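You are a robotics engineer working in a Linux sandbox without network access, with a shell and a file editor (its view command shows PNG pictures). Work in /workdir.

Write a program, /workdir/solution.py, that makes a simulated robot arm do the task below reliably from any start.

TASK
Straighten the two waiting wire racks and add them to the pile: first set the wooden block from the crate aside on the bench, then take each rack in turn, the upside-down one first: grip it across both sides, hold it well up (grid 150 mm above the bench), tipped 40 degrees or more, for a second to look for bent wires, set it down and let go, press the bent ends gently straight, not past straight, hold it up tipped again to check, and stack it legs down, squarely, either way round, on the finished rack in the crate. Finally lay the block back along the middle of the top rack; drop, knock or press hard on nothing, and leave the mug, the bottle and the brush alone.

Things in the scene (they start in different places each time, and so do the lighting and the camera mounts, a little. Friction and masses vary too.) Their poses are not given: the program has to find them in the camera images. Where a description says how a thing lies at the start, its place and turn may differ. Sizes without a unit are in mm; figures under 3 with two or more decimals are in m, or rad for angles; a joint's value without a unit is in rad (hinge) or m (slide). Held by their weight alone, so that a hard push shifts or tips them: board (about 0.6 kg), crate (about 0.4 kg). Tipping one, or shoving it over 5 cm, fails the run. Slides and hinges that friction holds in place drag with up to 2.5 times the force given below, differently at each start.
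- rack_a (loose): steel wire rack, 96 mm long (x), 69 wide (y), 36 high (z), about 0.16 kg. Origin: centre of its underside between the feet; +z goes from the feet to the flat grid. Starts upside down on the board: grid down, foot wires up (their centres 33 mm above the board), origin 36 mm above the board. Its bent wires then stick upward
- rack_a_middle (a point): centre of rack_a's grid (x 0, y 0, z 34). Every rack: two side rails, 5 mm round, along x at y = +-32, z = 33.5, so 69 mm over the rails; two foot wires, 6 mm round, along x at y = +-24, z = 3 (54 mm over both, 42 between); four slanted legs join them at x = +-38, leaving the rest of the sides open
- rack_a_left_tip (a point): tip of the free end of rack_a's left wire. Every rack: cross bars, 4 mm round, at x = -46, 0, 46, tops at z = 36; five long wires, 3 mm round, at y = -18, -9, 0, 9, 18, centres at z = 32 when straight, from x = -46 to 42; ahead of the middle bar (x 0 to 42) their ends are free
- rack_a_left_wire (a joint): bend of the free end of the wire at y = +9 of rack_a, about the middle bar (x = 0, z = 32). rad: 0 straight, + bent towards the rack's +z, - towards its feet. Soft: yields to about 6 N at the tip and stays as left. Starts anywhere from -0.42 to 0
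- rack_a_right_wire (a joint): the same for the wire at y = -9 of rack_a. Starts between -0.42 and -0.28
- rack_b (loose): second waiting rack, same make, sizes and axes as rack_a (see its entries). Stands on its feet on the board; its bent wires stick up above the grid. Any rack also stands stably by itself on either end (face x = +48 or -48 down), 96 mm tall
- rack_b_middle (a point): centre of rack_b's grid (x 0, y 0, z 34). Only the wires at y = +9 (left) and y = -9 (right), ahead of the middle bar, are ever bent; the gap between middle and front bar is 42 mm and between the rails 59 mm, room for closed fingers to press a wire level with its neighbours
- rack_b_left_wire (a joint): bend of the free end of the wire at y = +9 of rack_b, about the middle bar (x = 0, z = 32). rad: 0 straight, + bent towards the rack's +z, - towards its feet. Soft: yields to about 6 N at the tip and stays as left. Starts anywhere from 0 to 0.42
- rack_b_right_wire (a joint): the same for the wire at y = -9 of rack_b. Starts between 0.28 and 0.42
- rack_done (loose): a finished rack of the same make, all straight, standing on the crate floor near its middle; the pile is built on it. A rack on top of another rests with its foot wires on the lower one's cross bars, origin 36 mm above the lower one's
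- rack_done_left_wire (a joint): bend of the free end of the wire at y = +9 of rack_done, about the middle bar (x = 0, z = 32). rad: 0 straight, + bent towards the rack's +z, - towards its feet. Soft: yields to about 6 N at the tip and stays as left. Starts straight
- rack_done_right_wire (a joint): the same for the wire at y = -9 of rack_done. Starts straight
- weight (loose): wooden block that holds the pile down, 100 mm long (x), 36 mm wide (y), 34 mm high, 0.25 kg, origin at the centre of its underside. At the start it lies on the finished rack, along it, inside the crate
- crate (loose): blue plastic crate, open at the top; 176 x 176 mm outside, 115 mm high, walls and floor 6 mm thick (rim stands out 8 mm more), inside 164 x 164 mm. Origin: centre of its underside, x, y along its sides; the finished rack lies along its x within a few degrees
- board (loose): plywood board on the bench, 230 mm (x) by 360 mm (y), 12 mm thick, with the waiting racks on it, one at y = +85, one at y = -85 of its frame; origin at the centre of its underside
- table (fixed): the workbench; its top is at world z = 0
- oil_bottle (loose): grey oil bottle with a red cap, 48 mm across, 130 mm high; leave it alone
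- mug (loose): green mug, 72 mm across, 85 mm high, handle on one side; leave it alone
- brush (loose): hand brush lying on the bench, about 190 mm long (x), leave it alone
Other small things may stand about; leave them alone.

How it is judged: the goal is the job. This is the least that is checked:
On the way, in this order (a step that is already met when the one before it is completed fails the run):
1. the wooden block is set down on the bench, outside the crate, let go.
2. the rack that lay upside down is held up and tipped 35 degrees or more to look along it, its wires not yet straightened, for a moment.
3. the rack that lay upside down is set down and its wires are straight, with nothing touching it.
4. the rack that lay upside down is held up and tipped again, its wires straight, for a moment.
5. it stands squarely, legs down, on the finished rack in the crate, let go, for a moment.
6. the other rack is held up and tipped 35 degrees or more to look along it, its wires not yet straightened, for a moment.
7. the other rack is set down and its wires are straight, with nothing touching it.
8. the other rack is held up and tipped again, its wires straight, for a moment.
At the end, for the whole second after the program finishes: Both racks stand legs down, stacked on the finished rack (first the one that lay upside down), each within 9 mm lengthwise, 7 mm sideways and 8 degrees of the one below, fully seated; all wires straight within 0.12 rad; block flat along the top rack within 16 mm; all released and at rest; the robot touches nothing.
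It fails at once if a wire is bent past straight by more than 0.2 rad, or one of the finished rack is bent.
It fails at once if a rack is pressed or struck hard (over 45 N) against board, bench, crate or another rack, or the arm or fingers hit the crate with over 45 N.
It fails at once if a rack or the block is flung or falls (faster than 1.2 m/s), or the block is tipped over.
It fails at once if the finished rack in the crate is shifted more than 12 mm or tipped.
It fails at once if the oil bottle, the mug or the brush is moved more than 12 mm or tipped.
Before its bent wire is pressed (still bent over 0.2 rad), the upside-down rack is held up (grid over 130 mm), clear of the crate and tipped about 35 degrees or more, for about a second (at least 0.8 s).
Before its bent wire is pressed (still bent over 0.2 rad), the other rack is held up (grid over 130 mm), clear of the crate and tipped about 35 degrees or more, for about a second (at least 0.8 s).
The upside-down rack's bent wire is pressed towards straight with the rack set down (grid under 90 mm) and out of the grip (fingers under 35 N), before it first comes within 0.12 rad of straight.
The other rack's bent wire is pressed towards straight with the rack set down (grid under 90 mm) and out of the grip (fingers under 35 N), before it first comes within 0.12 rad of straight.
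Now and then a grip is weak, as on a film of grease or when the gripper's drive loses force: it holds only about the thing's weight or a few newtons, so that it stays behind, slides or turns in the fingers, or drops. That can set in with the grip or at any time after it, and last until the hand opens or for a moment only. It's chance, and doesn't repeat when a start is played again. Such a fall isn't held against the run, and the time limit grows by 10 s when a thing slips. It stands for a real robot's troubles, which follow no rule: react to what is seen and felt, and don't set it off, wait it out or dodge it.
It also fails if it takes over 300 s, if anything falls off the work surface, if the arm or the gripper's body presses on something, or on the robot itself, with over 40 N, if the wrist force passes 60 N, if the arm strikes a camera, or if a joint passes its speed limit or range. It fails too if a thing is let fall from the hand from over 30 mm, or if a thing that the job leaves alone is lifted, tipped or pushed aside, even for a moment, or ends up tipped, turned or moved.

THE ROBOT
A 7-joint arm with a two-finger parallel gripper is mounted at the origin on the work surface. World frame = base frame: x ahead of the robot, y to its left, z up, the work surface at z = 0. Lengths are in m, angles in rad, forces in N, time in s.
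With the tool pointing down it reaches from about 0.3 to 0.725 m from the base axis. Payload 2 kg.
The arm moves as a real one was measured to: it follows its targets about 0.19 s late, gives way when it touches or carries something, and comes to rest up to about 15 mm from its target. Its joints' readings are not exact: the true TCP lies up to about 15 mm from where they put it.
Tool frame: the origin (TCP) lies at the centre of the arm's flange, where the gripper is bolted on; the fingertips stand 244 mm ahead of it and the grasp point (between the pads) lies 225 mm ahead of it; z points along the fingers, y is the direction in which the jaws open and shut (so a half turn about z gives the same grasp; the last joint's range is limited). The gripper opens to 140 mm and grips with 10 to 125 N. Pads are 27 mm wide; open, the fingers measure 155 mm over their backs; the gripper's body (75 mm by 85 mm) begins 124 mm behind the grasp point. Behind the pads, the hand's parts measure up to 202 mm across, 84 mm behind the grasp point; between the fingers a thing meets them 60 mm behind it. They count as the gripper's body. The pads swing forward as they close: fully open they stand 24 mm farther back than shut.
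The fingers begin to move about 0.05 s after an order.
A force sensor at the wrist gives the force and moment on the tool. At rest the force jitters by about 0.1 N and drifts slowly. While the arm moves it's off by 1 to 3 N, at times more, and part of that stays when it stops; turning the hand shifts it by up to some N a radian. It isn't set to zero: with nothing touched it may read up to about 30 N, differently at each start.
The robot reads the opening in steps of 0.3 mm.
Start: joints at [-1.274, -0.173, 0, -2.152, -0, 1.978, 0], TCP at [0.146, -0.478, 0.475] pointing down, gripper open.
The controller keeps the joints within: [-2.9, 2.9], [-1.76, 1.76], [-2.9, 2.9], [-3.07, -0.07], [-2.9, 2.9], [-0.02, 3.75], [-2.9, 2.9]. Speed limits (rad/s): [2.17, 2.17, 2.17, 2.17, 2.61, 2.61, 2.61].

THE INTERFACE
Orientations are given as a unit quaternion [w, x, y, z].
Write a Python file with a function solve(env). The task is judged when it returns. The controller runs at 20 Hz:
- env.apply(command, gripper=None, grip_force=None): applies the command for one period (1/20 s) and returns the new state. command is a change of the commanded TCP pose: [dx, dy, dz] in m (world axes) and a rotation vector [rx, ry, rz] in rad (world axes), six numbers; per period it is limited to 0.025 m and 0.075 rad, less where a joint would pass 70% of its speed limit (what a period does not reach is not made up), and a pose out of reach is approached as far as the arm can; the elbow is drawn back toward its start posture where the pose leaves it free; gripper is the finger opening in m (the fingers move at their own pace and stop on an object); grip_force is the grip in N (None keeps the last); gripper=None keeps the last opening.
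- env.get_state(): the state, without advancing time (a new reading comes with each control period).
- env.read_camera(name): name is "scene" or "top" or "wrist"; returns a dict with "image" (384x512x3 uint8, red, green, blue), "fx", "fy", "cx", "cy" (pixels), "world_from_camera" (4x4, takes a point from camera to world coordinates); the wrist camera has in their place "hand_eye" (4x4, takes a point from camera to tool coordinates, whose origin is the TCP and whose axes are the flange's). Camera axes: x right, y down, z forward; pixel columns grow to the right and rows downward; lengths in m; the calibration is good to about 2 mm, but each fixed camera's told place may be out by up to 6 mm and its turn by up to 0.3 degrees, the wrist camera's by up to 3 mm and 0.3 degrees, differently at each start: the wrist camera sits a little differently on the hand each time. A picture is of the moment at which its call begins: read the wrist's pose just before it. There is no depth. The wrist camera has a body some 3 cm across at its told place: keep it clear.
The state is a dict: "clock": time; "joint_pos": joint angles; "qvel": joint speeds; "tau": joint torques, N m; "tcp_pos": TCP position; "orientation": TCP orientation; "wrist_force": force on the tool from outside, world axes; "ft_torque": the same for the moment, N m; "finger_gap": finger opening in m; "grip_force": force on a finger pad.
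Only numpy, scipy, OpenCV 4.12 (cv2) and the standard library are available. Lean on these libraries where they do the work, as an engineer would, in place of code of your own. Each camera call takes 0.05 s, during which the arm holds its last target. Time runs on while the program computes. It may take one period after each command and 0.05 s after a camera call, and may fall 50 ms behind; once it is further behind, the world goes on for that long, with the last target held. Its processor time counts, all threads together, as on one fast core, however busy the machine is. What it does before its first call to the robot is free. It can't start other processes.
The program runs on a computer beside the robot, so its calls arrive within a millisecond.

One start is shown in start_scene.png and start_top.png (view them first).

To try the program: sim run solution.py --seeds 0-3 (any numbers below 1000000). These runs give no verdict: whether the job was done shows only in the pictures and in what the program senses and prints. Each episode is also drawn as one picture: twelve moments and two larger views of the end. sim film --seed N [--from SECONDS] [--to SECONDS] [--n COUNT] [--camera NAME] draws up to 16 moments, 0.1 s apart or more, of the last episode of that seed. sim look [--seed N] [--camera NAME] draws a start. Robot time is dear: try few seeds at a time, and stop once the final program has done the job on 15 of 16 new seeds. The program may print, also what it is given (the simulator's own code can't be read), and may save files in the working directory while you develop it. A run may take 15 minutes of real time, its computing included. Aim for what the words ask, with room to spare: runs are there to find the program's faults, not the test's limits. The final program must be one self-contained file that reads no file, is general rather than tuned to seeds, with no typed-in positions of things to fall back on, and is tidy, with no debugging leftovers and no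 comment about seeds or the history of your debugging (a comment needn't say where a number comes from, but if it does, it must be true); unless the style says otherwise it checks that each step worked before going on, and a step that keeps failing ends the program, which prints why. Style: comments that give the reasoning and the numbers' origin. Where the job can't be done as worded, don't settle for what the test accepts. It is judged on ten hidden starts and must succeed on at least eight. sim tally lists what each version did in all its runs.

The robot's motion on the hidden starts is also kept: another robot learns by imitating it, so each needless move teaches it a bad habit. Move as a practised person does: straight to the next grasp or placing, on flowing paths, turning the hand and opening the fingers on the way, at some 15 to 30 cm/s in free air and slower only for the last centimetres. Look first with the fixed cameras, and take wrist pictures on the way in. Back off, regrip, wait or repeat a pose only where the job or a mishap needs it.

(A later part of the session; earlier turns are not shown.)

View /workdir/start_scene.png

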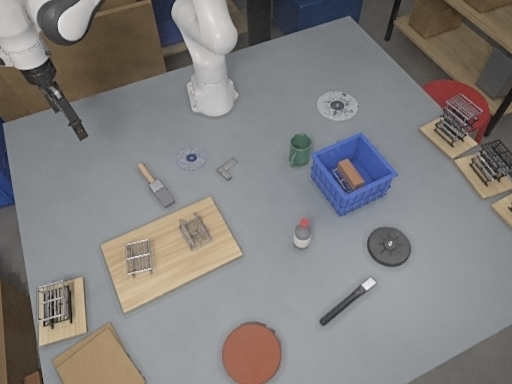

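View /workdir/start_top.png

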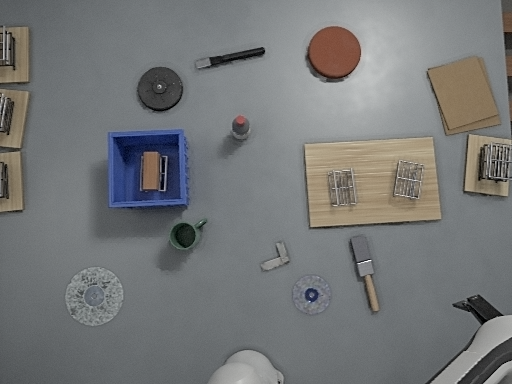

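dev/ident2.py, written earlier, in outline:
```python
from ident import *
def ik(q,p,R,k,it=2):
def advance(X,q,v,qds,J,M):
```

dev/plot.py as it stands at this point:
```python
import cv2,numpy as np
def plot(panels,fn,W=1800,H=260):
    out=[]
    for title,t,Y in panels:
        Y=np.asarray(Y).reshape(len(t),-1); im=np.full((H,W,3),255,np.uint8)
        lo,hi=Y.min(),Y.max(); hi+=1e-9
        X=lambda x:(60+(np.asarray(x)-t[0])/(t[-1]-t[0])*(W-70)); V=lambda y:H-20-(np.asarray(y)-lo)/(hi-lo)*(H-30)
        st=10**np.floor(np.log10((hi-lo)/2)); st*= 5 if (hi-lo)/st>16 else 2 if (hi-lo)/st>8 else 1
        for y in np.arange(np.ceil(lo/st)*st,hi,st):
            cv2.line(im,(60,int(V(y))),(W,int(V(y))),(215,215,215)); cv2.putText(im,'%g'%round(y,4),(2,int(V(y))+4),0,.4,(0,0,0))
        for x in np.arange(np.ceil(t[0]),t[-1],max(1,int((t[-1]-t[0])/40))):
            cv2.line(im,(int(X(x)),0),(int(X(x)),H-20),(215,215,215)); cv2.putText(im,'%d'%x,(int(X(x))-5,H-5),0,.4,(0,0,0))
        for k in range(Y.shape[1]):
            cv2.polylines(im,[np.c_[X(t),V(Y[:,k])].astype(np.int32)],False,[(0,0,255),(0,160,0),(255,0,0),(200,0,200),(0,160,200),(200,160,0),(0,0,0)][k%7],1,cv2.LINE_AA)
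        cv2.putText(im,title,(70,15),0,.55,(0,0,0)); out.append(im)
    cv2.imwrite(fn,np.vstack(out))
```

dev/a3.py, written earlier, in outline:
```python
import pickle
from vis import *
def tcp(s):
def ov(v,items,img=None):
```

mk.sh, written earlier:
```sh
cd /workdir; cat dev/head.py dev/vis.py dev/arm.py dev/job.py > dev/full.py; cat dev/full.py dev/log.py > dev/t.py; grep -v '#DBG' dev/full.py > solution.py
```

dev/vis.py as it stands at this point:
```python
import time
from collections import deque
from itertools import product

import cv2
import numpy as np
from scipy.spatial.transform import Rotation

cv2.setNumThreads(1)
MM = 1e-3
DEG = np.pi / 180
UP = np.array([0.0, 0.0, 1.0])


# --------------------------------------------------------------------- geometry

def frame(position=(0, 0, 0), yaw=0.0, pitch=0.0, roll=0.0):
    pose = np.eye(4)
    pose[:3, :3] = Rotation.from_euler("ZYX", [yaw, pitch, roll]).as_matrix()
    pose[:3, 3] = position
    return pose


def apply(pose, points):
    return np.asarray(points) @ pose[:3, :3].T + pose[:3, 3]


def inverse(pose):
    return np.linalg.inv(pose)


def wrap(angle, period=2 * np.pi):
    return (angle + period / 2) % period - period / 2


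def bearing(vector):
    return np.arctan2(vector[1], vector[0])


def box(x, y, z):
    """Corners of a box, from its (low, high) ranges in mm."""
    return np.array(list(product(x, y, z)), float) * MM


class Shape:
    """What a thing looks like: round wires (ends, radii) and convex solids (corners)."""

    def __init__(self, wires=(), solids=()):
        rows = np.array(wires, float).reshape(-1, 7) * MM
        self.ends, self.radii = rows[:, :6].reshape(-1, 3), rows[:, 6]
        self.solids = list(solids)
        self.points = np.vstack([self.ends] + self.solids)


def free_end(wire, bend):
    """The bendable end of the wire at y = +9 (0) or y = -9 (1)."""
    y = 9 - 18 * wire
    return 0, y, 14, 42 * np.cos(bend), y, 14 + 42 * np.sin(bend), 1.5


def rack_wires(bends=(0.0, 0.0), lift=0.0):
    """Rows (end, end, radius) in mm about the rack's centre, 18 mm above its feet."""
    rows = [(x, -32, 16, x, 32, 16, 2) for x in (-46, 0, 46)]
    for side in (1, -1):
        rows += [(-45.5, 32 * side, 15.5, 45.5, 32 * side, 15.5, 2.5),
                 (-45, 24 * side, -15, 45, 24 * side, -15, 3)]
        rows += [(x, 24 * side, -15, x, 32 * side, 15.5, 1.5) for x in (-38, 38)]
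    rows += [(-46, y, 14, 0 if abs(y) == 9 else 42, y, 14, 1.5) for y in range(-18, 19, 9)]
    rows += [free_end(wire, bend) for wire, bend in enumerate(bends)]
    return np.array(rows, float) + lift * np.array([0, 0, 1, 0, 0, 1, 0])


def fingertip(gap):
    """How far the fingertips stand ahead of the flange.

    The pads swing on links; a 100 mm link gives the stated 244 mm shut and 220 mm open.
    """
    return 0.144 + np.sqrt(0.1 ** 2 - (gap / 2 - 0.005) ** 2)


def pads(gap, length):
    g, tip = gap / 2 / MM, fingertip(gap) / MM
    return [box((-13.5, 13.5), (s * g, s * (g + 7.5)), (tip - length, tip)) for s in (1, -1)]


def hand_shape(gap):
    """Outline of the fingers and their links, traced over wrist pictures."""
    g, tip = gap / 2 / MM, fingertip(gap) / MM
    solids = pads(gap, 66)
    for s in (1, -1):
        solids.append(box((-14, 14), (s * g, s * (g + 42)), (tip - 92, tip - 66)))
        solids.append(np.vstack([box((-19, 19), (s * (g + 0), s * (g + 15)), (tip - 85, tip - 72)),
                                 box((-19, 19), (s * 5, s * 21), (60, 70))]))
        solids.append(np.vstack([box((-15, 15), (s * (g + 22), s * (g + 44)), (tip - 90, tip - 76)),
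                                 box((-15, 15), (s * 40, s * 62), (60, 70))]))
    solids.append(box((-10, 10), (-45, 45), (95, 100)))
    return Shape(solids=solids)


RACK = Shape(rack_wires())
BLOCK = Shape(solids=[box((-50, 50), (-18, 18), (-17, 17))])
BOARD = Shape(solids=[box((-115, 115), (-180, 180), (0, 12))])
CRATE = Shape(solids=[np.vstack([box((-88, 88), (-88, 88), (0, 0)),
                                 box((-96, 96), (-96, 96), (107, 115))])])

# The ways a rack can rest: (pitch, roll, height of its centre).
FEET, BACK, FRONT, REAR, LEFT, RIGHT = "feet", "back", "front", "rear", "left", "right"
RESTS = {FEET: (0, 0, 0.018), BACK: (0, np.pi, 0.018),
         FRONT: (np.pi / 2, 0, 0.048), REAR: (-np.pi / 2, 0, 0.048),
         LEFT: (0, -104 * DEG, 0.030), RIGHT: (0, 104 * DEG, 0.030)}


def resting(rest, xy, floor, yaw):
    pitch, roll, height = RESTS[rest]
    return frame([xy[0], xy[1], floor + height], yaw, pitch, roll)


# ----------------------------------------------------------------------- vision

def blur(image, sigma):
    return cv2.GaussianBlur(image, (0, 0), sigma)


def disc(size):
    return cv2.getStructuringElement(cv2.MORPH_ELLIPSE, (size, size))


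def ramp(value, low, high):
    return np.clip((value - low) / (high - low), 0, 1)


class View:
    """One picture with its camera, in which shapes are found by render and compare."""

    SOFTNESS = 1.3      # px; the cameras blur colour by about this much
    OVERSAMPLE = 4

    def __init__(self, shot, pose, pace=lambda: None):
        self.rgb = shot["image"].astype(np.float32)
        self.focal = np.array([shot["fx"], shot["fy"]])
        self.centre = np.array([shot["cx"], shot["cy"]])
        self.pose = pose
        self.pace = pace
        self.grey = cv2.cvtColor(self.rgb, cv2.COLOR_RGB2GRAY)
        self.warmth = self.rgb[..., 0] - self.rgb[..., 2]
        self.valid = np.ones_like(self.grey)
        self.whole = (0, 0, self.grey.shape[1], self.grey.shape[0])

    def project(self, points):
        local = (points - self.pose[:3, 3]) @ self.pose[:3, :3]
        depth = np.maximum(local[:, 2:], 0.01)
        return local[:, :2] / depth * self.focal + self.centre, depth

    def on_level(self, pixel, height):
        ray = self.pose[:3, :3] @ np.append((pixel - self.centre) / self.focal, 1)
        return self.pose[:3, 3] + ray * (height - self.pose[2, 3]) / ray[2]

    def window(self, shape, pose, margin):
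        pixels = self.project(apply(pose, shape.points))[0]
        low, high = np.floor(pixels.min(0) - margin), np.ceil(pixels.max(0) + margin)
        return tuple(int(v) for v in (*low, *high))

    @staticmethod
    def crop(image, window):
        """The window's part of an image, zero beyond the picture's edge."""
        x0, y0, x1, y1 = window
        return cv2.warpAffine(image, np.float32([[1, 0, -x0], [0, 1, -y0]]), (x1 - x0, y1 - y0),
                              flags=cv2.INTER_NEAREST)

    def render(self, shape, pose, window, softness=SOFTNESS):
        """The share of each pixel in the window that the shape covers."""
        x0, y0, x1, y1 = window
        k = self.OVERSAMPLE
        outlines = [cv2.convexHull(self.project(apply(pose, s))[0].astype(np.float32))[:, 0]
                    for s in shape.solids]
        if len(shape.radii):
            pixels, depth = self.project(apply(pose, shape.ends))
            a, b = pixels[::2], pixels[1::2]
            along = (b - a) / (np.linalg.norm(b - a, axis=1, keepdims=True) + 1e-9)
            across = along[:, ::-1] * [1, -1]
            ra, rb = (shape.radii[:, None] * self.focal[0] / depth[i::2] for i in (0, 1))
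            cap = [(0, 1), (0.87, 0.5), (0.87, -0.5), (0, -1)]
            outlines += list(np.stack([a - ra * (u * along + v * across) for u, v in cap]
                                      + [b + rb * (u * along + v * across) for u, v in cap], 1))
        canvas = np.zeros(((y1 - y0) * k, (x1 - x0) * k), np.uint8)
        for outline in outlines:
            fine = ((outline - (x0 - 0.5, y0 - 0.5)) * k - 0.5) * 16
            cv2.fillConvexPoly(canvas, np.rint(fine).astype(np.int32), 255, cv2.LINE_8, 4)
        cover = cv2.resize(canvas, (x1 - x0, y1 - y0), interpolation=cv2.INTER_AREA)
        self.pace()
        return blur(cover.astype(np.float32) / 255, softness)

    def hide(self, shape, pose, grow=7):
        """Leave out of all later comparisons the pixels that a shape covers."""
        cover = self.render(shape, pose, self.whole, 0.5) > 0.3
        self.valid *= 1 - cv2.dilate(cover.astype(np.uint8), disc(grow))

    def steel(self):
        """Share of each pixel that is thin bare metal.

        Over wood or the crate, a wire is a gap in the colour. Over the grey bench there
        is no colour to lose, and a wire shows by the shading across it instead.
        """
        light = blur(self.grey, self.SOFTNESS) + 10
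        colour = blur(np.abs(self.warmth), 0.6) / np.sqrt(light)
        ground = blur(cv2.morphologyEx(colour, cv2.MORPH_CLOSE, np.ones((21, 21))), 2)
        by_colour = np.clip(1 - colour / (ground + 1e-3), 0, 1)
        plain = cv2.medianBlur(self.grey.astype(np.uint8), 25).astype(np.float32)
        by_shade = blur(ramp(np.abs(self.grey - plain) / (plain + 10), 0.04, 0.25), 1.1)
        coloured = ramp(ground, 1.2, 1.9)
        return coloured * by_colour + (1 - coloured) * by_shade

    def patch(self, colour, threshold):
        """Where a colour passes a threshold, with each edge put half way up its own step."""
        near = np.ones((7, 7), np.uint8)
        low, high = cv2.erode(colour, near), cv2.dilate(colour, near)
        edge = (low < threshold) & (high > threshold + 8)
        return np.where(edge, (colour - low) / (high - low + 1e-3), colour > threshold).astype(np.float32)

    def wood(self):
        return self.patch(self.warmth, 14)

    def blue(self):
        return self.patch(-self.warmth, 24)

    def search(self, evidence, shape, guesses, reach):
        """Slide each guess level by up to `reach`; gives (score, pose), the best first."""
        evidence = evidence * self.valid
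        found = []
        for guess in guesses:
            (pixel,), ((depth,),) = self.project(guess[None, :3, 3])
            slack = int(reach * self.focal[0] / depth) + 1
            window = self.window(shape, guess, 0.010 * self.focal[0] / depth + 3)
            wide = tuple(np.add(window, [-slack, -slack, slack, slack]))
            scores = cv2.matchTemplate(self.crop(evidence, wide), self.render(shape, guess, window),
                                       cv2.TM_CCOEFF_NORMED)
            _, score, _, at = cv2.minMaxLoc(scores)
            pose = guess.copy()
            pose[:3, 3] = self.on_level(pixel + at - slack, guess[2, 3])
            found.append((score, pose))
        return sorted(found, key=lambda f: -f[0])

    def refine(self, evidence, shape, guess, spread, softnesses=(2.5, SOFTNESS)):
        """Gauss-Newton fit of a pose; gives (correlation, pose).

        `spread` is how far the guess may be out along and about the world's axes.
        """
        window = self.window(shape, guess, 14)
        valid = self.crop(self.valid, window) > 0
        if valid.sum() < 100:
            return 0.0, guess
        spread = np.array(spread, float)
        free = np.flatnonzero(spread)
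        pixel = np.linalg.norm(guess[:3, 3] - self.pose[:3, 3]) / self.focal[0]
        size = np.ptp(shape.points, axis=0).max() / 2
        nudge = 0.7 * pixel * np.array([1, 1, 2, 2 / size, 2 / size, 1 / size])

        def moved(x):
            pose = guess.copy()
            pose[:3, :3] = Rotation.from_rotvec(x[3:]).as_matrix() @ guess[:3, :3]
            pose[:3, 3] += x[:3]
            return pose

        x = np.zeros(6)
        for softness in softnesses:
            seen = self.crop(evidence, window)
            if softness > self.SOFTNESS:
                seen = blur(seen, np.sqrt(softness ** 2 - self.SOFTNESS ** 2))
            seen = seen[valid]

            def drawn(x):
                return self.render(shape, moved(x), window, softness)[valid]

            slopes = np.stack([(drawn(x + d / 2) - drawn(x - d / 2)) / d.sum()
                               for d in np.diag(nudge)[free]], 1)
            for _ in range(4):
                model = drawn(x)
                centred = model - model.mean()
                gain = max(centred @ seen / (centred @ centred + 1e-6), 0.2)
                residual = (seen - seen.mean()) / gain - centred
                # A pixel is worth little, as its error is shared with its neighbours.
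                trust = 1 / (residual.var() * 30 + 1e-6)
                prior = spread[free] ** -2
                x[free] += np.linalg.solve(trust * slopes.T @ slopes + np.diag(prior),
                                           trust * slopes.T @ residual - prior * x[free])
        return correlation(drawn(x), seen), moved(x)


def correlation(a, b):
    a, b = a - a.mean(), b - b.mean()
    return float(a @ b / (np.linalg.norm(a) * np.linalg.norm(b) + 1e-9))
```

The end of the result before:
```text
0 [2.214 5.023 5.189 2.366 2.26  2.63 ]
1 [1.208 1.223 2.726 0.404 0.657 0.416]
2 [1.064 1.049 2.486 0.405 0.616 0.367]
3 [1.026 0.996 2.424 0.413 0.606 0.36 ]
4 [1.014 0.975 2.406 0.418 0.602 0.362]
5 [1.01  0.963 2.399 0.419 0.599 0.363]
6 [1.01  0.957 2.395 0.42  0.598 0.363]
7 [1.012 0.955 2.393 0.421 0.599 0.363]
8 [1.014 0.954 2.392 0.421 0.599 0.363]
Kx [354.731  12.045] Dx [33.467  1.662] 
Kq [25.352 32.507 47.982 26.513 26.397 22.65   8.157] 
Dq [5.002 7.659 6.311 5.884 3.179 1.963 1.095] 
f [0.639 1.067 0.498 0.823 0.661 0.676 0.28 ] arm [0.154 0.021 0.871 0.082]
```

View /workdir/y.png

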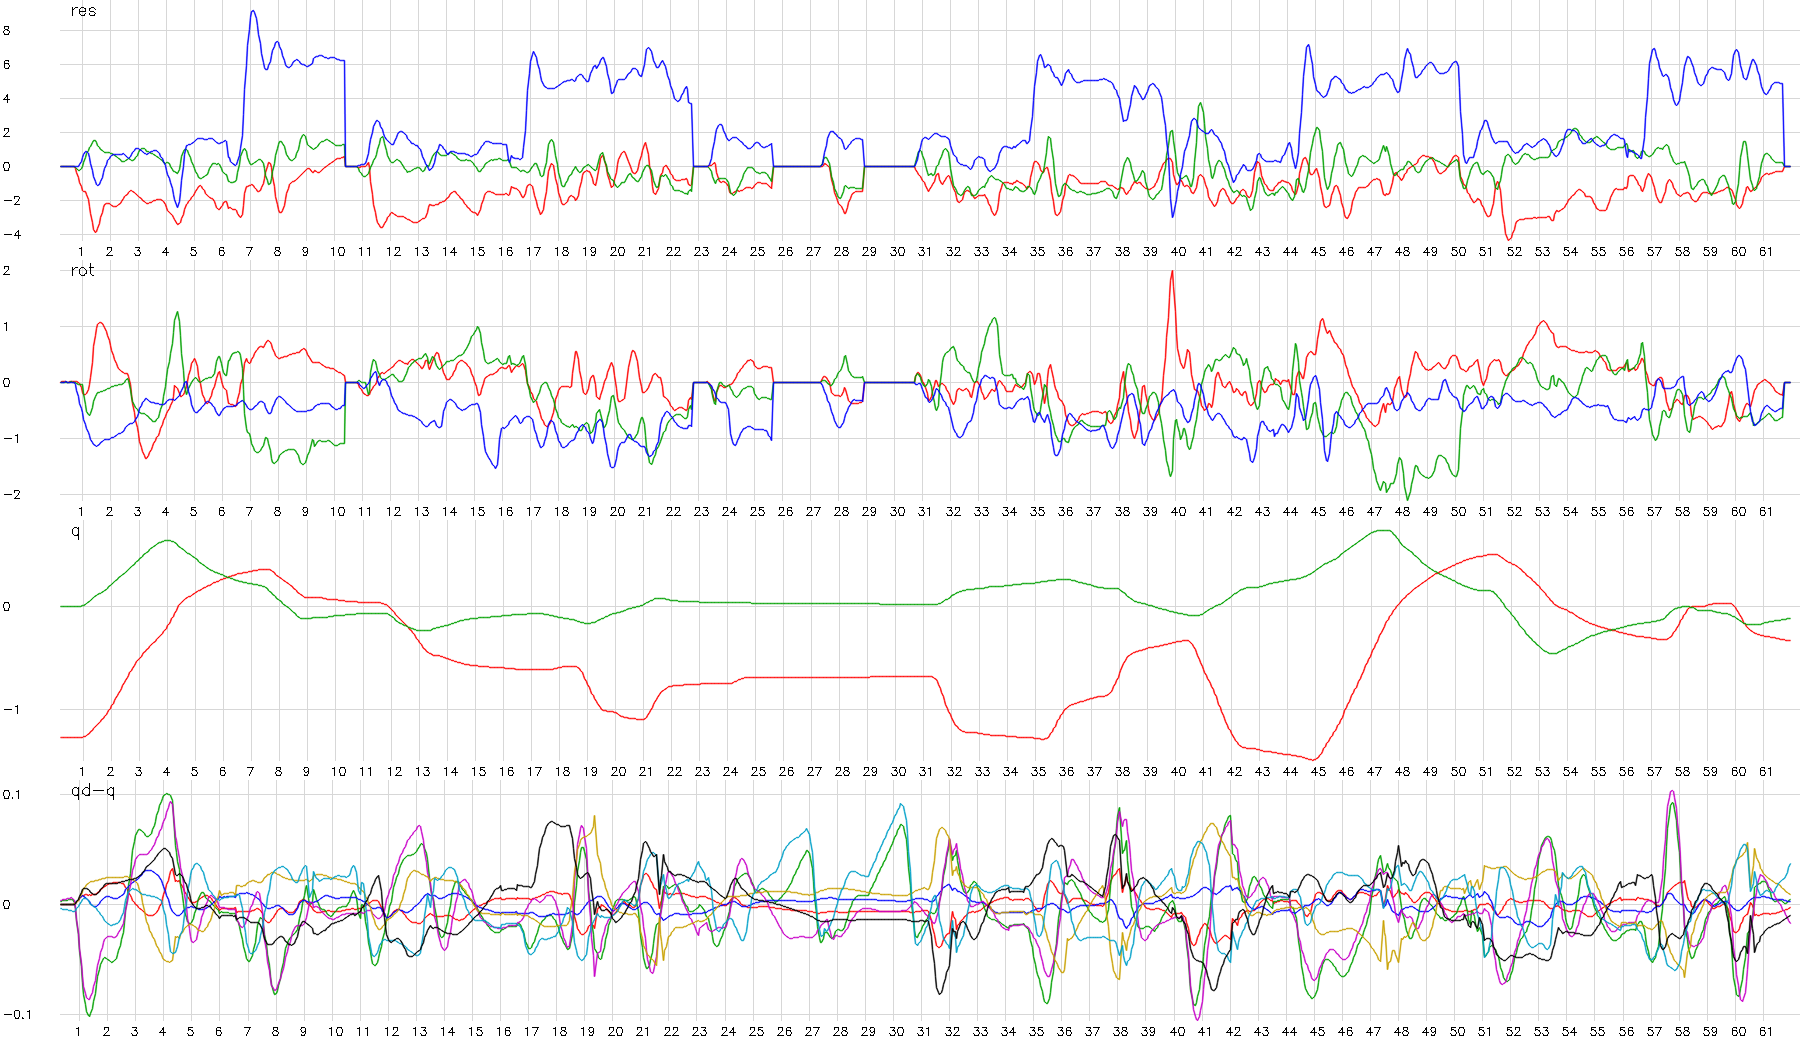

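```bash
cd /workdir; cat > dev/mock.py <<'E'
from ident2 import *
import ident2
class Mock:
    def __init__(s,scale=None):
        s.X=np.load('/workdir/dev/model.npy')[None].copy()
        if scale is not None: s.X[0,18:25]*=scale
        s.q=Q0[None].copy();s.v=np.zeros((1,7));s.qd=[Q0.copy()]*4;T=fk(Q0)[0];s.p=T[:3,3].copy();s.R=T[:3,:3];s.t=0;s.log=[]
    def get_state(s):
        T=fk(s.q[0])[0];return dict(clock=s.t,tcp_pos=T[:3,3],orientation=Rot.from_matrix(T[:3,:3]).as_quat(scalar_first=True),wrist_force=np.zeros(3),finger_gap=.14,grip_force=0,joint_pos=s.q[0],qvel=s.v[0])
    def apply(s,c,g=None,f=None):
        s.p=s.p+c[:3];s.R=Rot.from_rotvec(c[3:]).as_matrix()@s.R;q=s.qd[-1];J=fk(q)[1];n=np.linalg.svd(J)[2][-1]
        s.qd=s.qd[1:]+[ik(q-n*n[2]*q[2]*.045,s.p,s.R,0)];_,J,M=dyn(s.q[0]);Q=np.array(s.qd)
        qds=[(Q[0]+np.clip((H*(j+.5)-s.X[0,28]-np.array([-.1,-.05,0]))/.05+.5,0,1)@np.diff(Q,axis=0))[None] for j in range(4)]
        s.q,s.v=advance(s.X,s.q,s.v,qds,J,M);s.t+=.05;return s.get_state()
E
cat > dev/tune.py <<'E'
import sys
from mock import *
import full
from full import *
from plot import plot
np.set_printoptions(precision=2,suppress=True,linewidth=170)
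def test(cls,scale=None,pl=False):
    env=Mock(scale);a=cls(env);L=[];st=a.step
    def step():
        st();L.append(np.r_[env.t,a.due[:3]-a.point,a.error[3:],a.point])
    a.step=step;E=[];O=[];H_=lambda *x:np.array(x,float)
    def end(): a.run(lead=-.15);E.append(a.goal[:3]-a.point);n=len(L);a.wait(.4);E.append(a.goal[:3]-a.point)
    def down(g,d=.065): a.run(lead=.2);a.wait(.2);a.move(g,APPROACH);n=len(L);end();O.append(g[2]-min(l[-1] for l in L[n:]))
    g=H_(.53,.33,.07,-.3,0);a.fly(raised(g,.085),.19,.09,.08);down(g+[.008,-.005,0,.03,0])
    g=H_(.53,0,.03,-.3,0);a.fly(raised(g,.045),.19,.155,.05);down(g)
    g=H_(.5,-.4,.045,.1,0);a.fly(raised(g,.065),.19,.09,.08);down(g+[-.005,-.008,0,0,0])
    a.move(at_height(a.goal,.21),LIFT);a.wait(.4);a.move(H_(.47,-.38,.21,-2.3,0));a.wait(1.3);a.move(H_(.47,-.38,.21,-2.3,-.87));end()
    g=H_(.47,-.38,.045,-2.3,0);a.move(at_height(g,.21));a.wait(.3);a.move(raised(g,.04),LIFT);down(g)
    a.move(raised(g,.04),APPROACH);a.wait(.5)
    for d in ([.02,.015],[.027,.008]):
        a.move(g+[*d,.035,0,0],APPROACH);a.run(lead=.1);a.move(g+[*d,.015,0,0],APPROACH);end();a.move(g+[*d,0,0,0],CREEP,.2);end();a.move(g+[*d,.03,0,0],LIFT);a.wait(.3)
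    g[4]=-.87;a.move(raised(g,.045));down(g)
    g=H_(.53,.33,.075,-.3,.38);a.fly(raised(g,.07),.21,.09,.04);down(g)
    L=np.array(L);E=np.linalg.norm(np.array(E),axis=1)*1e3;v=np.diff(L[:,-3:],axis=0)*20
    if pl: plot([('err',L[:,0],L[:,1:4]*1e3),('rot',L[:,0],L[:,4:7]/DEG),('v',L[1:,0],v),('z',L[:,0],L[:,-1])],'y.png')
    return 'end %.1f/%.1f later %.1f/%.1f over %.1f track %.1f/%.1f acc %.3f T %.1f'%(E[::2].mean(),E[::2].max(),E[1::2].mean(),E[1::2].max(),max(O)*1e3,np.linalg.norm(L[:,1:4],axis=1).mean()*1e3,np.linalg.norm(L[:,1:4],axis=1).max()*1e3,np.linalg.norm(np.diff(v,axis=0),axis=1).mean()*20,env.t)
if __name__=='__main__':
    for p,i,r in [(.4,4,2.5),(0,0,0),(0,1.5,1),(0,2.5,1.5),(.3,1.5,1),(.2,2.5,1)]:
        class A(Arm): GAIN_P=p;GAIN_I=np.array([i]*3+[r]*3)
        print(p,i,r,test(A,pl=(i==0)))
E
python3 dev/tune.py
```

View /workdir/y.png

```text
0.4 4 2.5 end 6.2/10.7 later 4.6/12.6 over 8.7 track 8.6/25.0 acc 0.379 T 34.8
0 0 0 end 7.7/12.8 later 6.1/9.1 over 1.5 track 9.4/25.5 acc 0.279 T 34.8
0 1.5 1 end 4.6/9.9 later 3.9/8.3 over 4.3 track 8.7/25.3 acc 0.295 T 34.8
0 2.5 1.5 end 5.3/11.4 later 4.0/13.1 over 4.8 track 8.8/27.9 acc 0.310 T 34.8
0.3 1.5 1 end 3.9/7.6 later 3.4/7.4 over 4.2 track 7.9/23.6 acc 0.311 T 34.8
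0.2 2.5 1 end 4.9/10.0 later 3.5/11.0 over 4.9 track 8.4/25.9 acc 0.320 T 34.8
```

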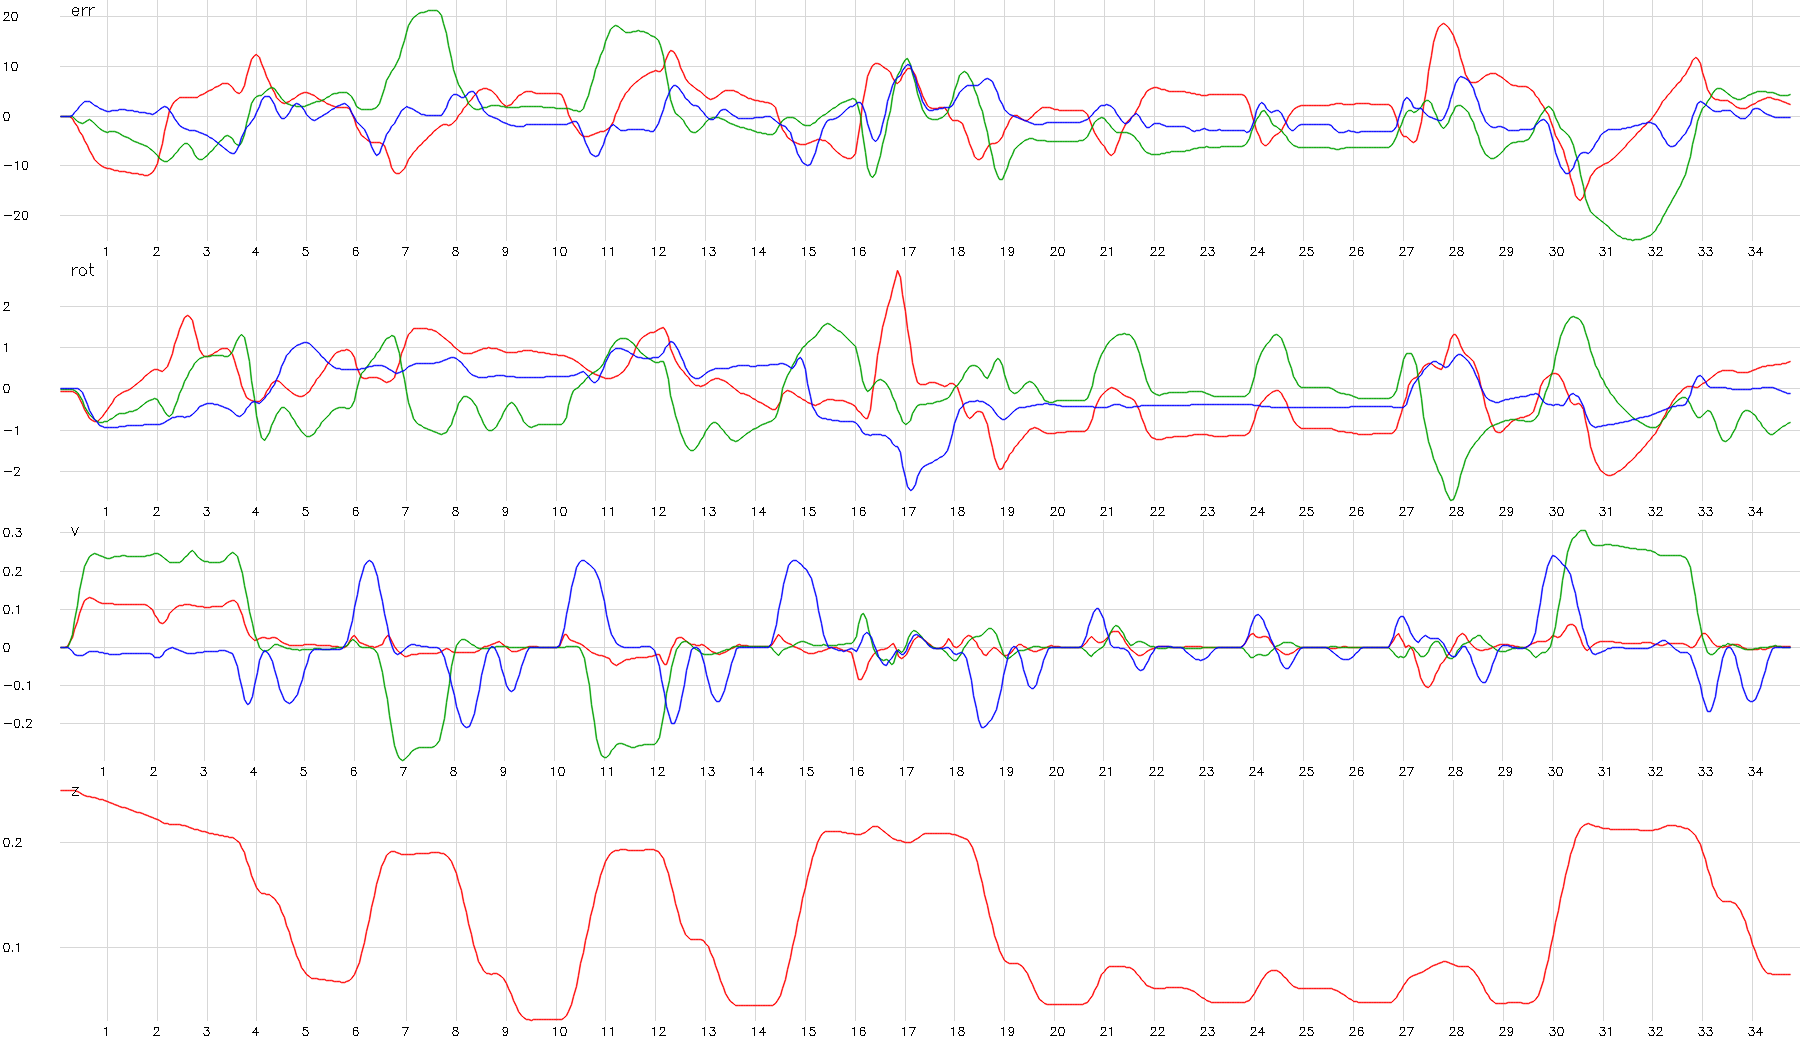

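```bash
cd /workdir; cat > dev/tune2.py <<'E'
from tune import *
from multiprocessing import Pool
def jac(q): return fk(q)[1]
class B(Arm):
    P=dict(kp=.2,ki=1.,kr=1.,ke=3.,v0=.02,fr=.9,al=.5,lag=.11,m=1,ker=1.)
    def step(self):
        P=self.P;LAG=P['lag']
        if not hasattr(self,'s'): self.s=np.zeros(7)
        self.time+=PERIOD;self.clock=self.state['clock']
        self.strokes=[s for s in self.strokes if s[0]+s[1]+LAG+.1>self.time]
        def at(dt):
            self.time+=dt;h=self.planned();self.time-=dt;return h
        hand=at(0);self.due=at(-LAG-.025)
        def diff(a,b): return np.r_[a[:3,3]-b[:3,3],Rotation.from_matrix(a[:3,:3]@b[:3,:3].T).as_rotvec()]
        now=self.flange@frame([0,0,GRASP]);self.error=diff(hand_frame(self.due),now)
        f0,f1,f2=hand_frame(at(-.075)),hand_frame(hand),hand_frame(at(.075))
        vel=diff(f2,f0)/.15;acc=(diff(f2,f1)-diff(f1,f0))/.075**2
        q=self.state['joint_pos'];J=jac(q);Jg=J.copy();Jg[:3]+=np.cross(J[3:].T,GRASP*self.flange[:3,2]).T;Ji=np.linalg.pinv(Jg,.02)
        K=J.T@np.diag([355]*3+[12]*3)@J+np.diag([25,33,48,27,26,23,8]);D=J.T@np.diag([33]*3+[1.7]*3)@J+np.diag([5,7.7,6.3,5.9,3.2,2,1.1])
        f=np.array([.64,1.07,.5,.82,.66,.68,.28])
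        null=(np.eye(7)-Ji@Jg)[:,2]*-q[2]*.9
        want=Ji@(vel+P['ke']*self.error*np.r_[1,1,1,[P['ker']]*3])+null
        self.s+=P['al']*(np.tanh(want/P['v0'])-self.s)
        tau=D@(Ji@vel+null)+P['fr']*f*self.s
        if P['m']==1: tau+=(.87*dyn(q)[2]+np.diag([.15]*4+[.02]*3))@Ji@acc
        if P['m']==2: tau+=J[:3].T@J[:3]@Ji@acc*5+np.diag([.3,.6,.3,.3,.03,.03,.02])@Ji@acc
        self.trim+=np.r_[[P['ki']]*3,[P['kr']]*3]*self.error*PERIOD
        offset=self.trim+P['kp']*self.error+Jg@np.linalg.solve(K,tau)
        target=hand_frame(hand)
        target[:3,:3]=Rotation.from_rotvec(offset[3:]).as_matrix()@target[:3,:3];target[:3,3]+=offset[:3]-GRASP*target[:3,2]
        d=diff(target,self.command);d/=max(1,np.linalg.norm(d[:3])/.025,np.linalg.norm(d[3:])/.075,abs(np.linalg.pinv(J)@d).max()/.075)
        self.command[:3,3]+=d[:3];self.command[:3,:3]=Rotation.from_rotvec(d[3:]).as_matrix()@self.command[:3,:3]
        self.read(self.env.apply(d))
        self.error=diff(hand_frame(at(.025-LAG)),self.flange@frame([0,0,GRASP]));self.due=at(.025-LAG)
def one(kw):
    kw=dict(kw);sc=kw.pop('sc',1);ramp=kw.pop('ramp',.4)
    class A(B):
        P=dict(B.P,**kw)
        def move(s,g,speed=TRAVEL,rise=ramp): B.move(s,g,speed,rise)
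    return test(A,sc,pl=not kw and sc==1 and ramp==.4)
if __name__=='__main__':
    T=eval(sys.argv[1])
    for kw,r in zip(T,Pool(4).map(one,T)): print(r,kw)
E
python3 dev/tune2.py "[{},dict(m=0),dict(m=2),dict(lag=.085),dict(lag=.135),dict(ke=1.5),dict(ke=6),dict(v0=.04),dict(fr=.7),dict(fr=1.05),dict(kp=0),dict(kp=.5),dict(ki=2),dict(ki=.5),dict(kr=.3),dict(sc=1.4),dict(sc=.7),dict(al=.3),dict(ker=.3),dict(ramp=.55)]"
```

```text
end 1.4/3.5 later 1.4/2.9 over 1.9 track 2.7/10.1 acc 0.262 T 34.8 {}
end 4.0/6.8 later 2.1/3.3 over 6.7 track 4.8/13.9 acc 0.387 T 34.8 {'m': 0}
end 1.6/3.6 later 1.5/2.5 over 1.6 track 3.0/9.9 acc 0.265 T 34.8 {'m': 2}
end 1.6/4.2 later 1.5/3.4 over 2.3 track 2.0/10.0 acc 0.272 T 34.8 {'lag': 0.085}
end 2.6/4.4 later 2.0/3.5 over -0.1 track 4.4/13.9 acc 0.257 T 34.8 {'lag': 0.135}
end 1.4/3.6 later 1.4/3.1 over 1.7 track 2.7/10.3 acc 0.262 T 34.8 {'ke': 1.5}
end 1.3/3.1 later 1.3/2.6 over 1.9 track 2.6/9.9 acc 0.264 T 34.8 {'ke': 6}
end 1.6/3.5 later 1.6/3.2 over 2.1 track 2.8/9.9 acc 0.267 T 34.8 {'v0': 0.04}
end 1.7/3.7 later 1.5/2.5 over 2.0 track 2.7/9.3 acc 0.260 T 34.8 {'fr': 0.7}
end 1.4/3.4 later 1.3/2.7 over 1.4 track 2.8/10.4 acc 0.267 T 34.8 {'fr': 1.05}
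end 1.4/3.4 later 1.4/3.1 over 1.9 track 3.0/10.7 acc 0.260 T 34.8 {'kp': 0}
end 1.4/3.4 later 1.3/2.4 over 1.7 track 2.4/9.5 acc 0.269 T 34.8 {'kp': 0.5}
end 1.5/5.0 later 1.2/3.7 over 1.2 track 2.4/9.9 acc 0.264 T 34.8 {'ki': 2}
end 1.5/2.9 later 1.6/3.9 over 2.3 track 2.9/10.0 acc 0.262 T 34.8 {'ki': 0.5}
end 1.4/3.3 later 1.4/3.1 over 1.9 track 2.7/10.2 acc 0.262 T 34.8 {'kr': 0.3}
end 2.1/4.4 later 2.0/2.9 over 2.0 track 3.2/10.2 acc 0.269 T 34.8 {'sc': 1.4}
end 1.3/2.9 later 1.1/1.8 over 0.7 track 2.9/9.6 acc 0.265 T 34.8 {'sc': 0.7}
end 1.4/3.4 later 1.4/3.3 over 2.2 track 2.8/10.0 acc 0.266 T 34.8 {'al': 0.3}
end 1.5/3.7 later 1.3/2.5 over 1.5 track 2.7/10.5 acc 0.264 T 34.8 {'ker': 0.3}
end 1.2/1.9 later 1.2/2.4 over 1.7 track 2.5/10.0 acc 0.227 T 37.5 {'ramp': 0.55}
```

```bash
cd /workdir; cp data/run_7282.pkl data/first.pkl; cat > dev/a8.py <<'E'
import sys,pickle
from a3 import ov,tcp
from full import *
S,P,N=pickle.load(open('data/first.pkl','rb'))
out=[]
for T in (16.4,19.4,34.5,36.1,42.0,43.9,48.0,78.1,78.8,81.2,86.9,74.7):
    n,s,r=min(P,key=lambda p:abs(p[1]['clock']-T));v=View(r,np.eye(4))
    x0=100 if T not in(78.1,86.9) else 200;y0=10 if 45<T and T!=74.7 else 110
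    out.append(np.hstack([r['image'][y0:y0+260,x0:x0+250,::-1],np.dstack([(v.steel()*255).astype(np.uint8)]*3)[y0:y0+260,x0:x0+250]]))
cv2.imwrite('z.png',cv2.resize(np.vstack([np.hstack(out[i:i+3]) for i in range(0,12,3)]),None,fx=1.35,fy=1.35,interpolation=cv2.INTER_CUBIC))
E
python3 dev/a8.py
```

View /workdir/z.png

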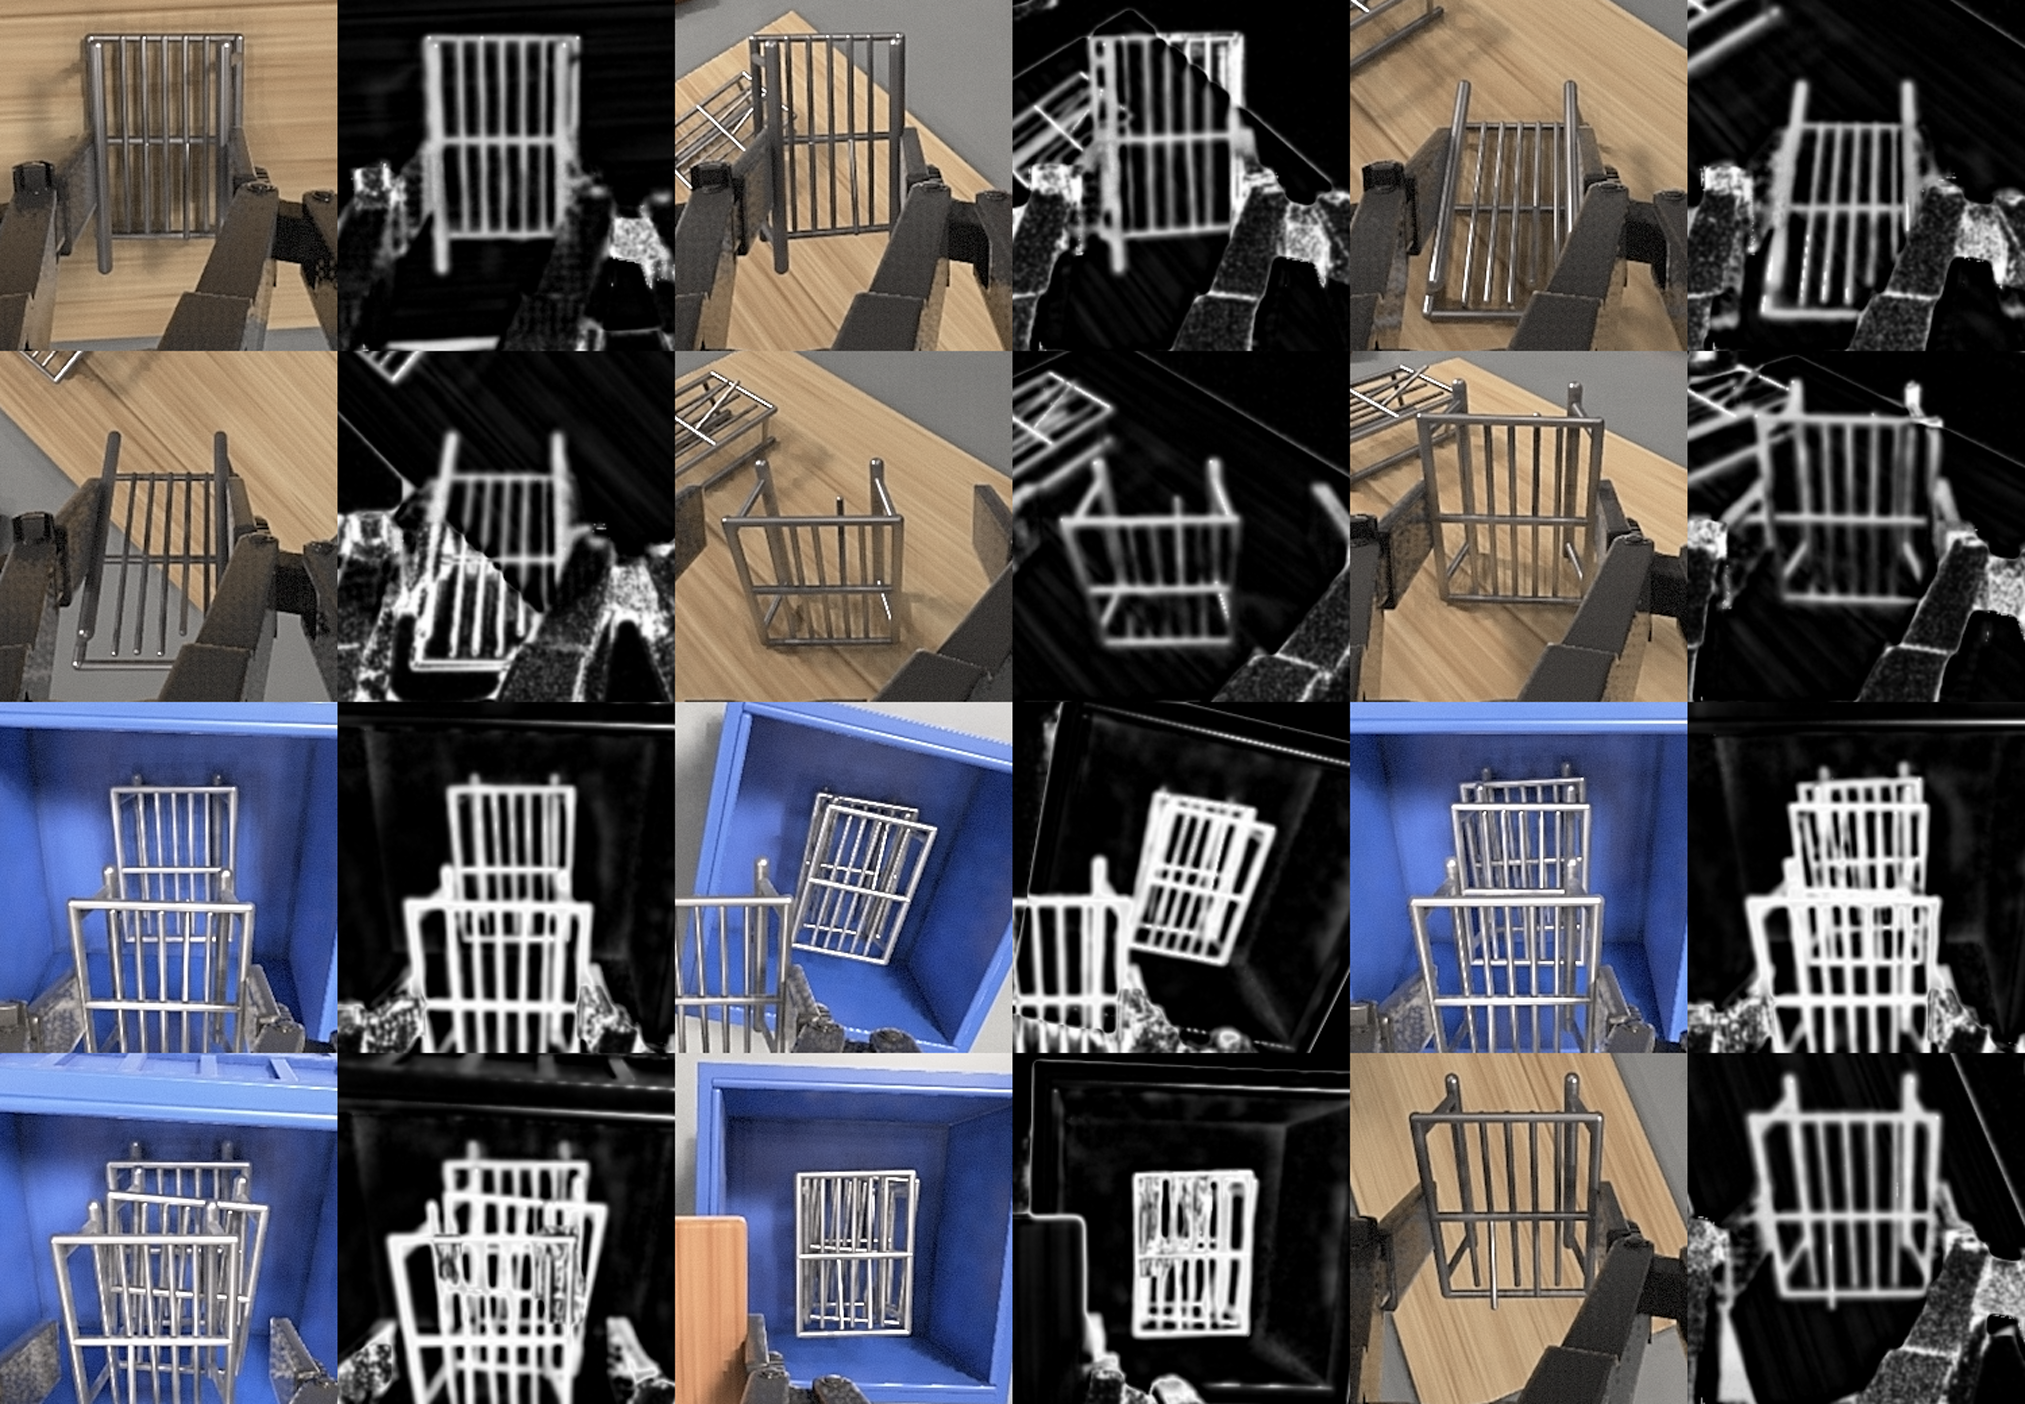

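```bash
cd /workdir; python3 - <<'E'
s=open('dev/vis.py').read()
a=s.index('    def steel(self)');b=s.index('    def patch')
s=s[:a]+'''    def steel(self, EXP=0.25, KER=35):
        """Share of each pixel that is thin bare metal.

        Over wood or the crate, a wire is a gap in the colour. Over the grey bench there
        is no colour to lose, and a wire shows by the shading across it instead.
        """
        light = (blur(self.grey, self.SOFTNESS) + 10) / 130
        colour = blur(np.abs(self.warmth), 0.6) / light ** EXP     # shadows count for less
        ground = cv2.blur(cv2.morphologyEx(colour, cv2.MORPH_CLOSE, np.ones((KER, KER))), (3, 3))
        by_colour = np.clip(1 - colour / (ground + 1e-3), 0, 1)
        plain = cv2.medianBlur(self.grey.astype(np.uint8), 25).astype(np.float32)
        by_shade = 0.8 * blur(ramp(np.abs(self.grey - plain) / (plain + 10), 0.04, 0.25), 1.1)
        coloured = ramp(ground, 14, 22)
        return coloured * by_colour + (1 - coloured) * by_shade

'''+s[b:]
s=s.replace('''        self.whole = (0, 0''','''        self.known = np.zeros_like(self.grey)       # wires of racks that are not being fitted
        self.whole = (0, 0''')
s=s.replace('''        self.pace()
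        return blur(cover.astype(np.float32) / 255, softness)''','''        self.pace()
        return blur(np.maximum(cover.astype(np.float32) / 255, self.crop(self.known, window)), softness)''')
open('dev/vis.py','w').write(s)
E
sh dev/mk.sh; cat > dev/a9.py <<'E'
import sys,pickle
from a3 import ov,tcp,show
from full import *
np.set_printoptions(precision=2,suppress=True,linewidth=170)
S,P,N=pickle.load(open('data/first.pkl','rb'))
def view(i,cam):
    n,s,r=P[i];v=View(r,cam);v.flange=tcp(s);v.hide(hand_shape(s['finger_gap']),v.flange);return v
print('exp,ker: (0,21) (.25,21) (.5,21) (0,35) (.25,35)')
for i,name,cam,pose,score in N:
    if 'rack' in name:
        v=view(i,cam);R=[]
        for e,k in ((0,21),(.25,21),(.5,21),(0,35),(.25,35)):
            E=v.steel(e,k);p=v.search(E,RACK,[pose],.008)[0][1];sc,p=v.refine(E,RACK,p,[.01]*3+[.1]*3);R.append('%.2f %5.1f'%(sc,(p[2,3]-pose[2,3])*1e3))
        print('%.1f %-24s'%(P[i][1]['clock'],name),' | '.join(R))
cams={round(P[i][1]['clock'],1):(i,cam) for i,name,cam,pose,score in N}
for T in (50.8,78.1,78.8):
    i,cam=cams[min(cams,key=lambda t:abs(t-T))];v=view(i,cam);E=v.steel()
    for j,name,c,pose,score in N:
        if j==i and name.startswith('held'): v.hide(RACK,pose,5)
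    lo=frame([.526,.328,.026],-17*DEG);hi=frame([.526,.328,.062],-17*DEG)
    sh=Shape(np.vstack([rack_wires(),rack_wires(lift=-36)]))
    hi=v.search(E,sh,[hi],.02)[0][1];sc,hi=v.refine(E,sh,hi,ON_SUPPORT);lo=hi@frame([0,0,-.036]);print(T,sc,show(hi))
    for it in range(2):
        v.known*=0;v.known=v.render(RACK,lo,v.whole,.01);sc,hi=v.refine(E,RACK,hi,LEVEL)
        v.known*=0;v.known=v.render(RACK,hi,v.whole,.01);sc2,lo=v.refine(E,RACK,lo,LEVEL)
        print('   ',round(sc,2),round(sc2,2),show(hi),show(inverse(lo)@hi))
E
python3 dev/a9.py
```

```text
exp,ker: (0,21) (.25,21) (.5,21) (0,35) (.25,35)
13.4 upside-down rack         0.94  -1.0 | 0.95  -0.9 | 0.95  -0.2 | 0.94  -1.2 | 0.96  -0.8
16.4 held upside-down rack    0.94  -0.2 | 0.95  -0.2 | 0.95   0.1 | 0.95  -0.1 | 0.96  -0.2
19.4 held upside-down rack    0.89   3.7 | 0.87   3.8 | 0.84   4.0 | 0.89   4.0 | 0.88   4.0
20.4 held upside-down rack    0.87   0.5 | 0.85   0.5 | 0.82   0.2 | 0.88   0.5 | 0.86   0.6
21.6 held upside-down rack    0.93   0.0 | 0.92  -0.1 | 0.91  -0.0 | 0.96  -0.0 | 0.95  -0.1
23.1 upside-down rack         0.93  -0.5 | 0.94  -0.8 | 0.94  -0.5 | 0.93  -0.4 | 0.95  -0.9
32.0 upside-down rack         0.91  -0.7 | 0.93  -0.2 | 0.94  -0.1 | 0.94  -0.8 | 0.96  -0.4
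34.5 held upside-down rack    0.93   0.6 | 0.95   0.4 | 0.96   0.6 | 0.93  -0.3 | 0.95  -0.1
36.1 held upside-down rack    0.89  -0.3 | 0.88  -0.6 | 0.86  -0.5 | 0.88  -0.8 | 0.86  -1.1
37.1 held upside-down rack    0.89   0.4 | 0.88   0.2 | 0.86   0.3 | 0.88   0.0 | 0.86   0.1
38.0 held upside-down rack    0.73  -0.5 | 0.71   0.3 | 0.69   0.1 | 0.68  -0.4 | 0.66  -0.7
42.0 upside-down rack         0.75   0.9 | 0.75   1.9 | 0.59   3.1 | 0.78   0.5 | 0.75   1.0
43.9 held upside-down rack    0.83  -2.0 | 0.82  -2.2 | 0.78  -1.9 | 0.83  -2.2 | 0.81  -2.1
47.4 held upside-down rack    0.89   0.1 | 0.89  -0.0 | 0.88  -0.0 | 0.86  -0.2 | 0.86  -0.3
48.0 held upside-down rack    0.81   0.0 | 0.80  -0.1 | 0.80  -0.1 | 0.80  -0.1 | 0.80  -0.1
50.8 upside-down rack         0.76  -0.2 | 0.76  -0.1 | 0.76  -0.1 | 0.74  -0.1 | 0.74  -0.1
53.6 standing rack            0.95  -1.0 | 0.95  -0.0 | 0.95   0.2 | 0.96  -0.8 | 0.97  -0.4
56.2 held standing rack       0.95  -0.3 | 0.95  -0.3 | 0.95  -0.1 | 0.94  -0.4 | 0.95  -0.3
58.2 held standing rack       0.97  -0.1 | 0.96  -0.3 | 0.95   0.0 | 0.97  -0.2 | 0.97  -0.2
59.2 held standing rack       0.94  -0.3 | 0.94  -0.1 | 0.93  -0.2 | 0.94  -0.2 | 0.94  -0.4
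60.5 held standing rack       0.97   0.0 | 0.96   0.1 | 0.95   0.0 | 0.97  -0.1 | 0.97   0.0
62.1 standing rack            0.93  -0.3 | 0.94  -0.4 | 0.94  -0.2 | 0.94  -0.4 | 0.94  -0.4
71.0 standing rack            0.96   0.0 | 0.97   0.2 | 0.97   0.3 | 0.96   0.1 | 0.97   0.1
73.0 held standing rack       0.92  -0.1 | 0.93  -0.1 | 0.93  -0.0 | 0.91  -0.2 | 0.92   0.0
74.7 held standing rack       0.98   0.1 | 0.97   0.1 | 0.96   0.1 | 0.98  -0.1 | 0.98  -0.1
75.7 held standing rack       0.98   0.1 | 0.97   0.0 | 0.96  -0.0 | 0.98  -0.1 | 0.98  -0.0
78.1 held standing rack       0.81   0.8 | 0.80   0.6 | 0.80   0.4 | 0.80   0.2 | 0.80   0.3
78.8 held standing rack       0.71  -0.0 | 0.70   0.1 | 0.69   0.3 | 0.69  -0.3 | 0.68  -0.1
81.2 standing rack            0.63  -0.7 | 0.63  -0.5 | 0.62  -0.3 | 0.62   0.2 | 0.63   0.1
50.8 0.9033170342445374 [526.42 328.7   61.45] [-17.92  -0.62   0.29]
    0.92 0.94 [526.67 328.51  61.45] [-18.78  -0.62   0.29] [ 0.5  -0.71 36.05] [-3.12 -0.02 -0.03]
    0.95 0.94 [526.83 328.52  61.25] [-18.75  -0.62   0.29] [ 0.63 -0.7  35.86] [-3.21 -0.02 -0.03]
78.1 0.9534773230552673 [528.98 324.95  63.32] [-17.49  -0.25   0.79]
    0.96 0.97 [528.57 324.67  64.4 ] [-18.5   -0.25   0.79] [-0.78 -1.03 39.25] [-2.66 -0.04 -0.01]
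    0.97 0.97 [528.69 324.79  64.07] [-18.47  -0.25   0.79] [-0.69 -0.88 38.89] [-2.66 -0.04 -0.01]
78.8 0.9238921999931335 [528.5  328.07  61.25] [-18.06  -1.09  -0.33]
    0.92 0.95 [528.88 327.57  60.58] [-19.18  -1.09  -0.33] [ 0.69 -0.94 35.34] [-3.28  0.02 -0.06]
    0.95 0.95 [528.99 327.64  60.58] [-19.09  -1.09  -0.33] [ 0.7  -0.98 35.5 ] [-3.51  0.02 -0.07]
```

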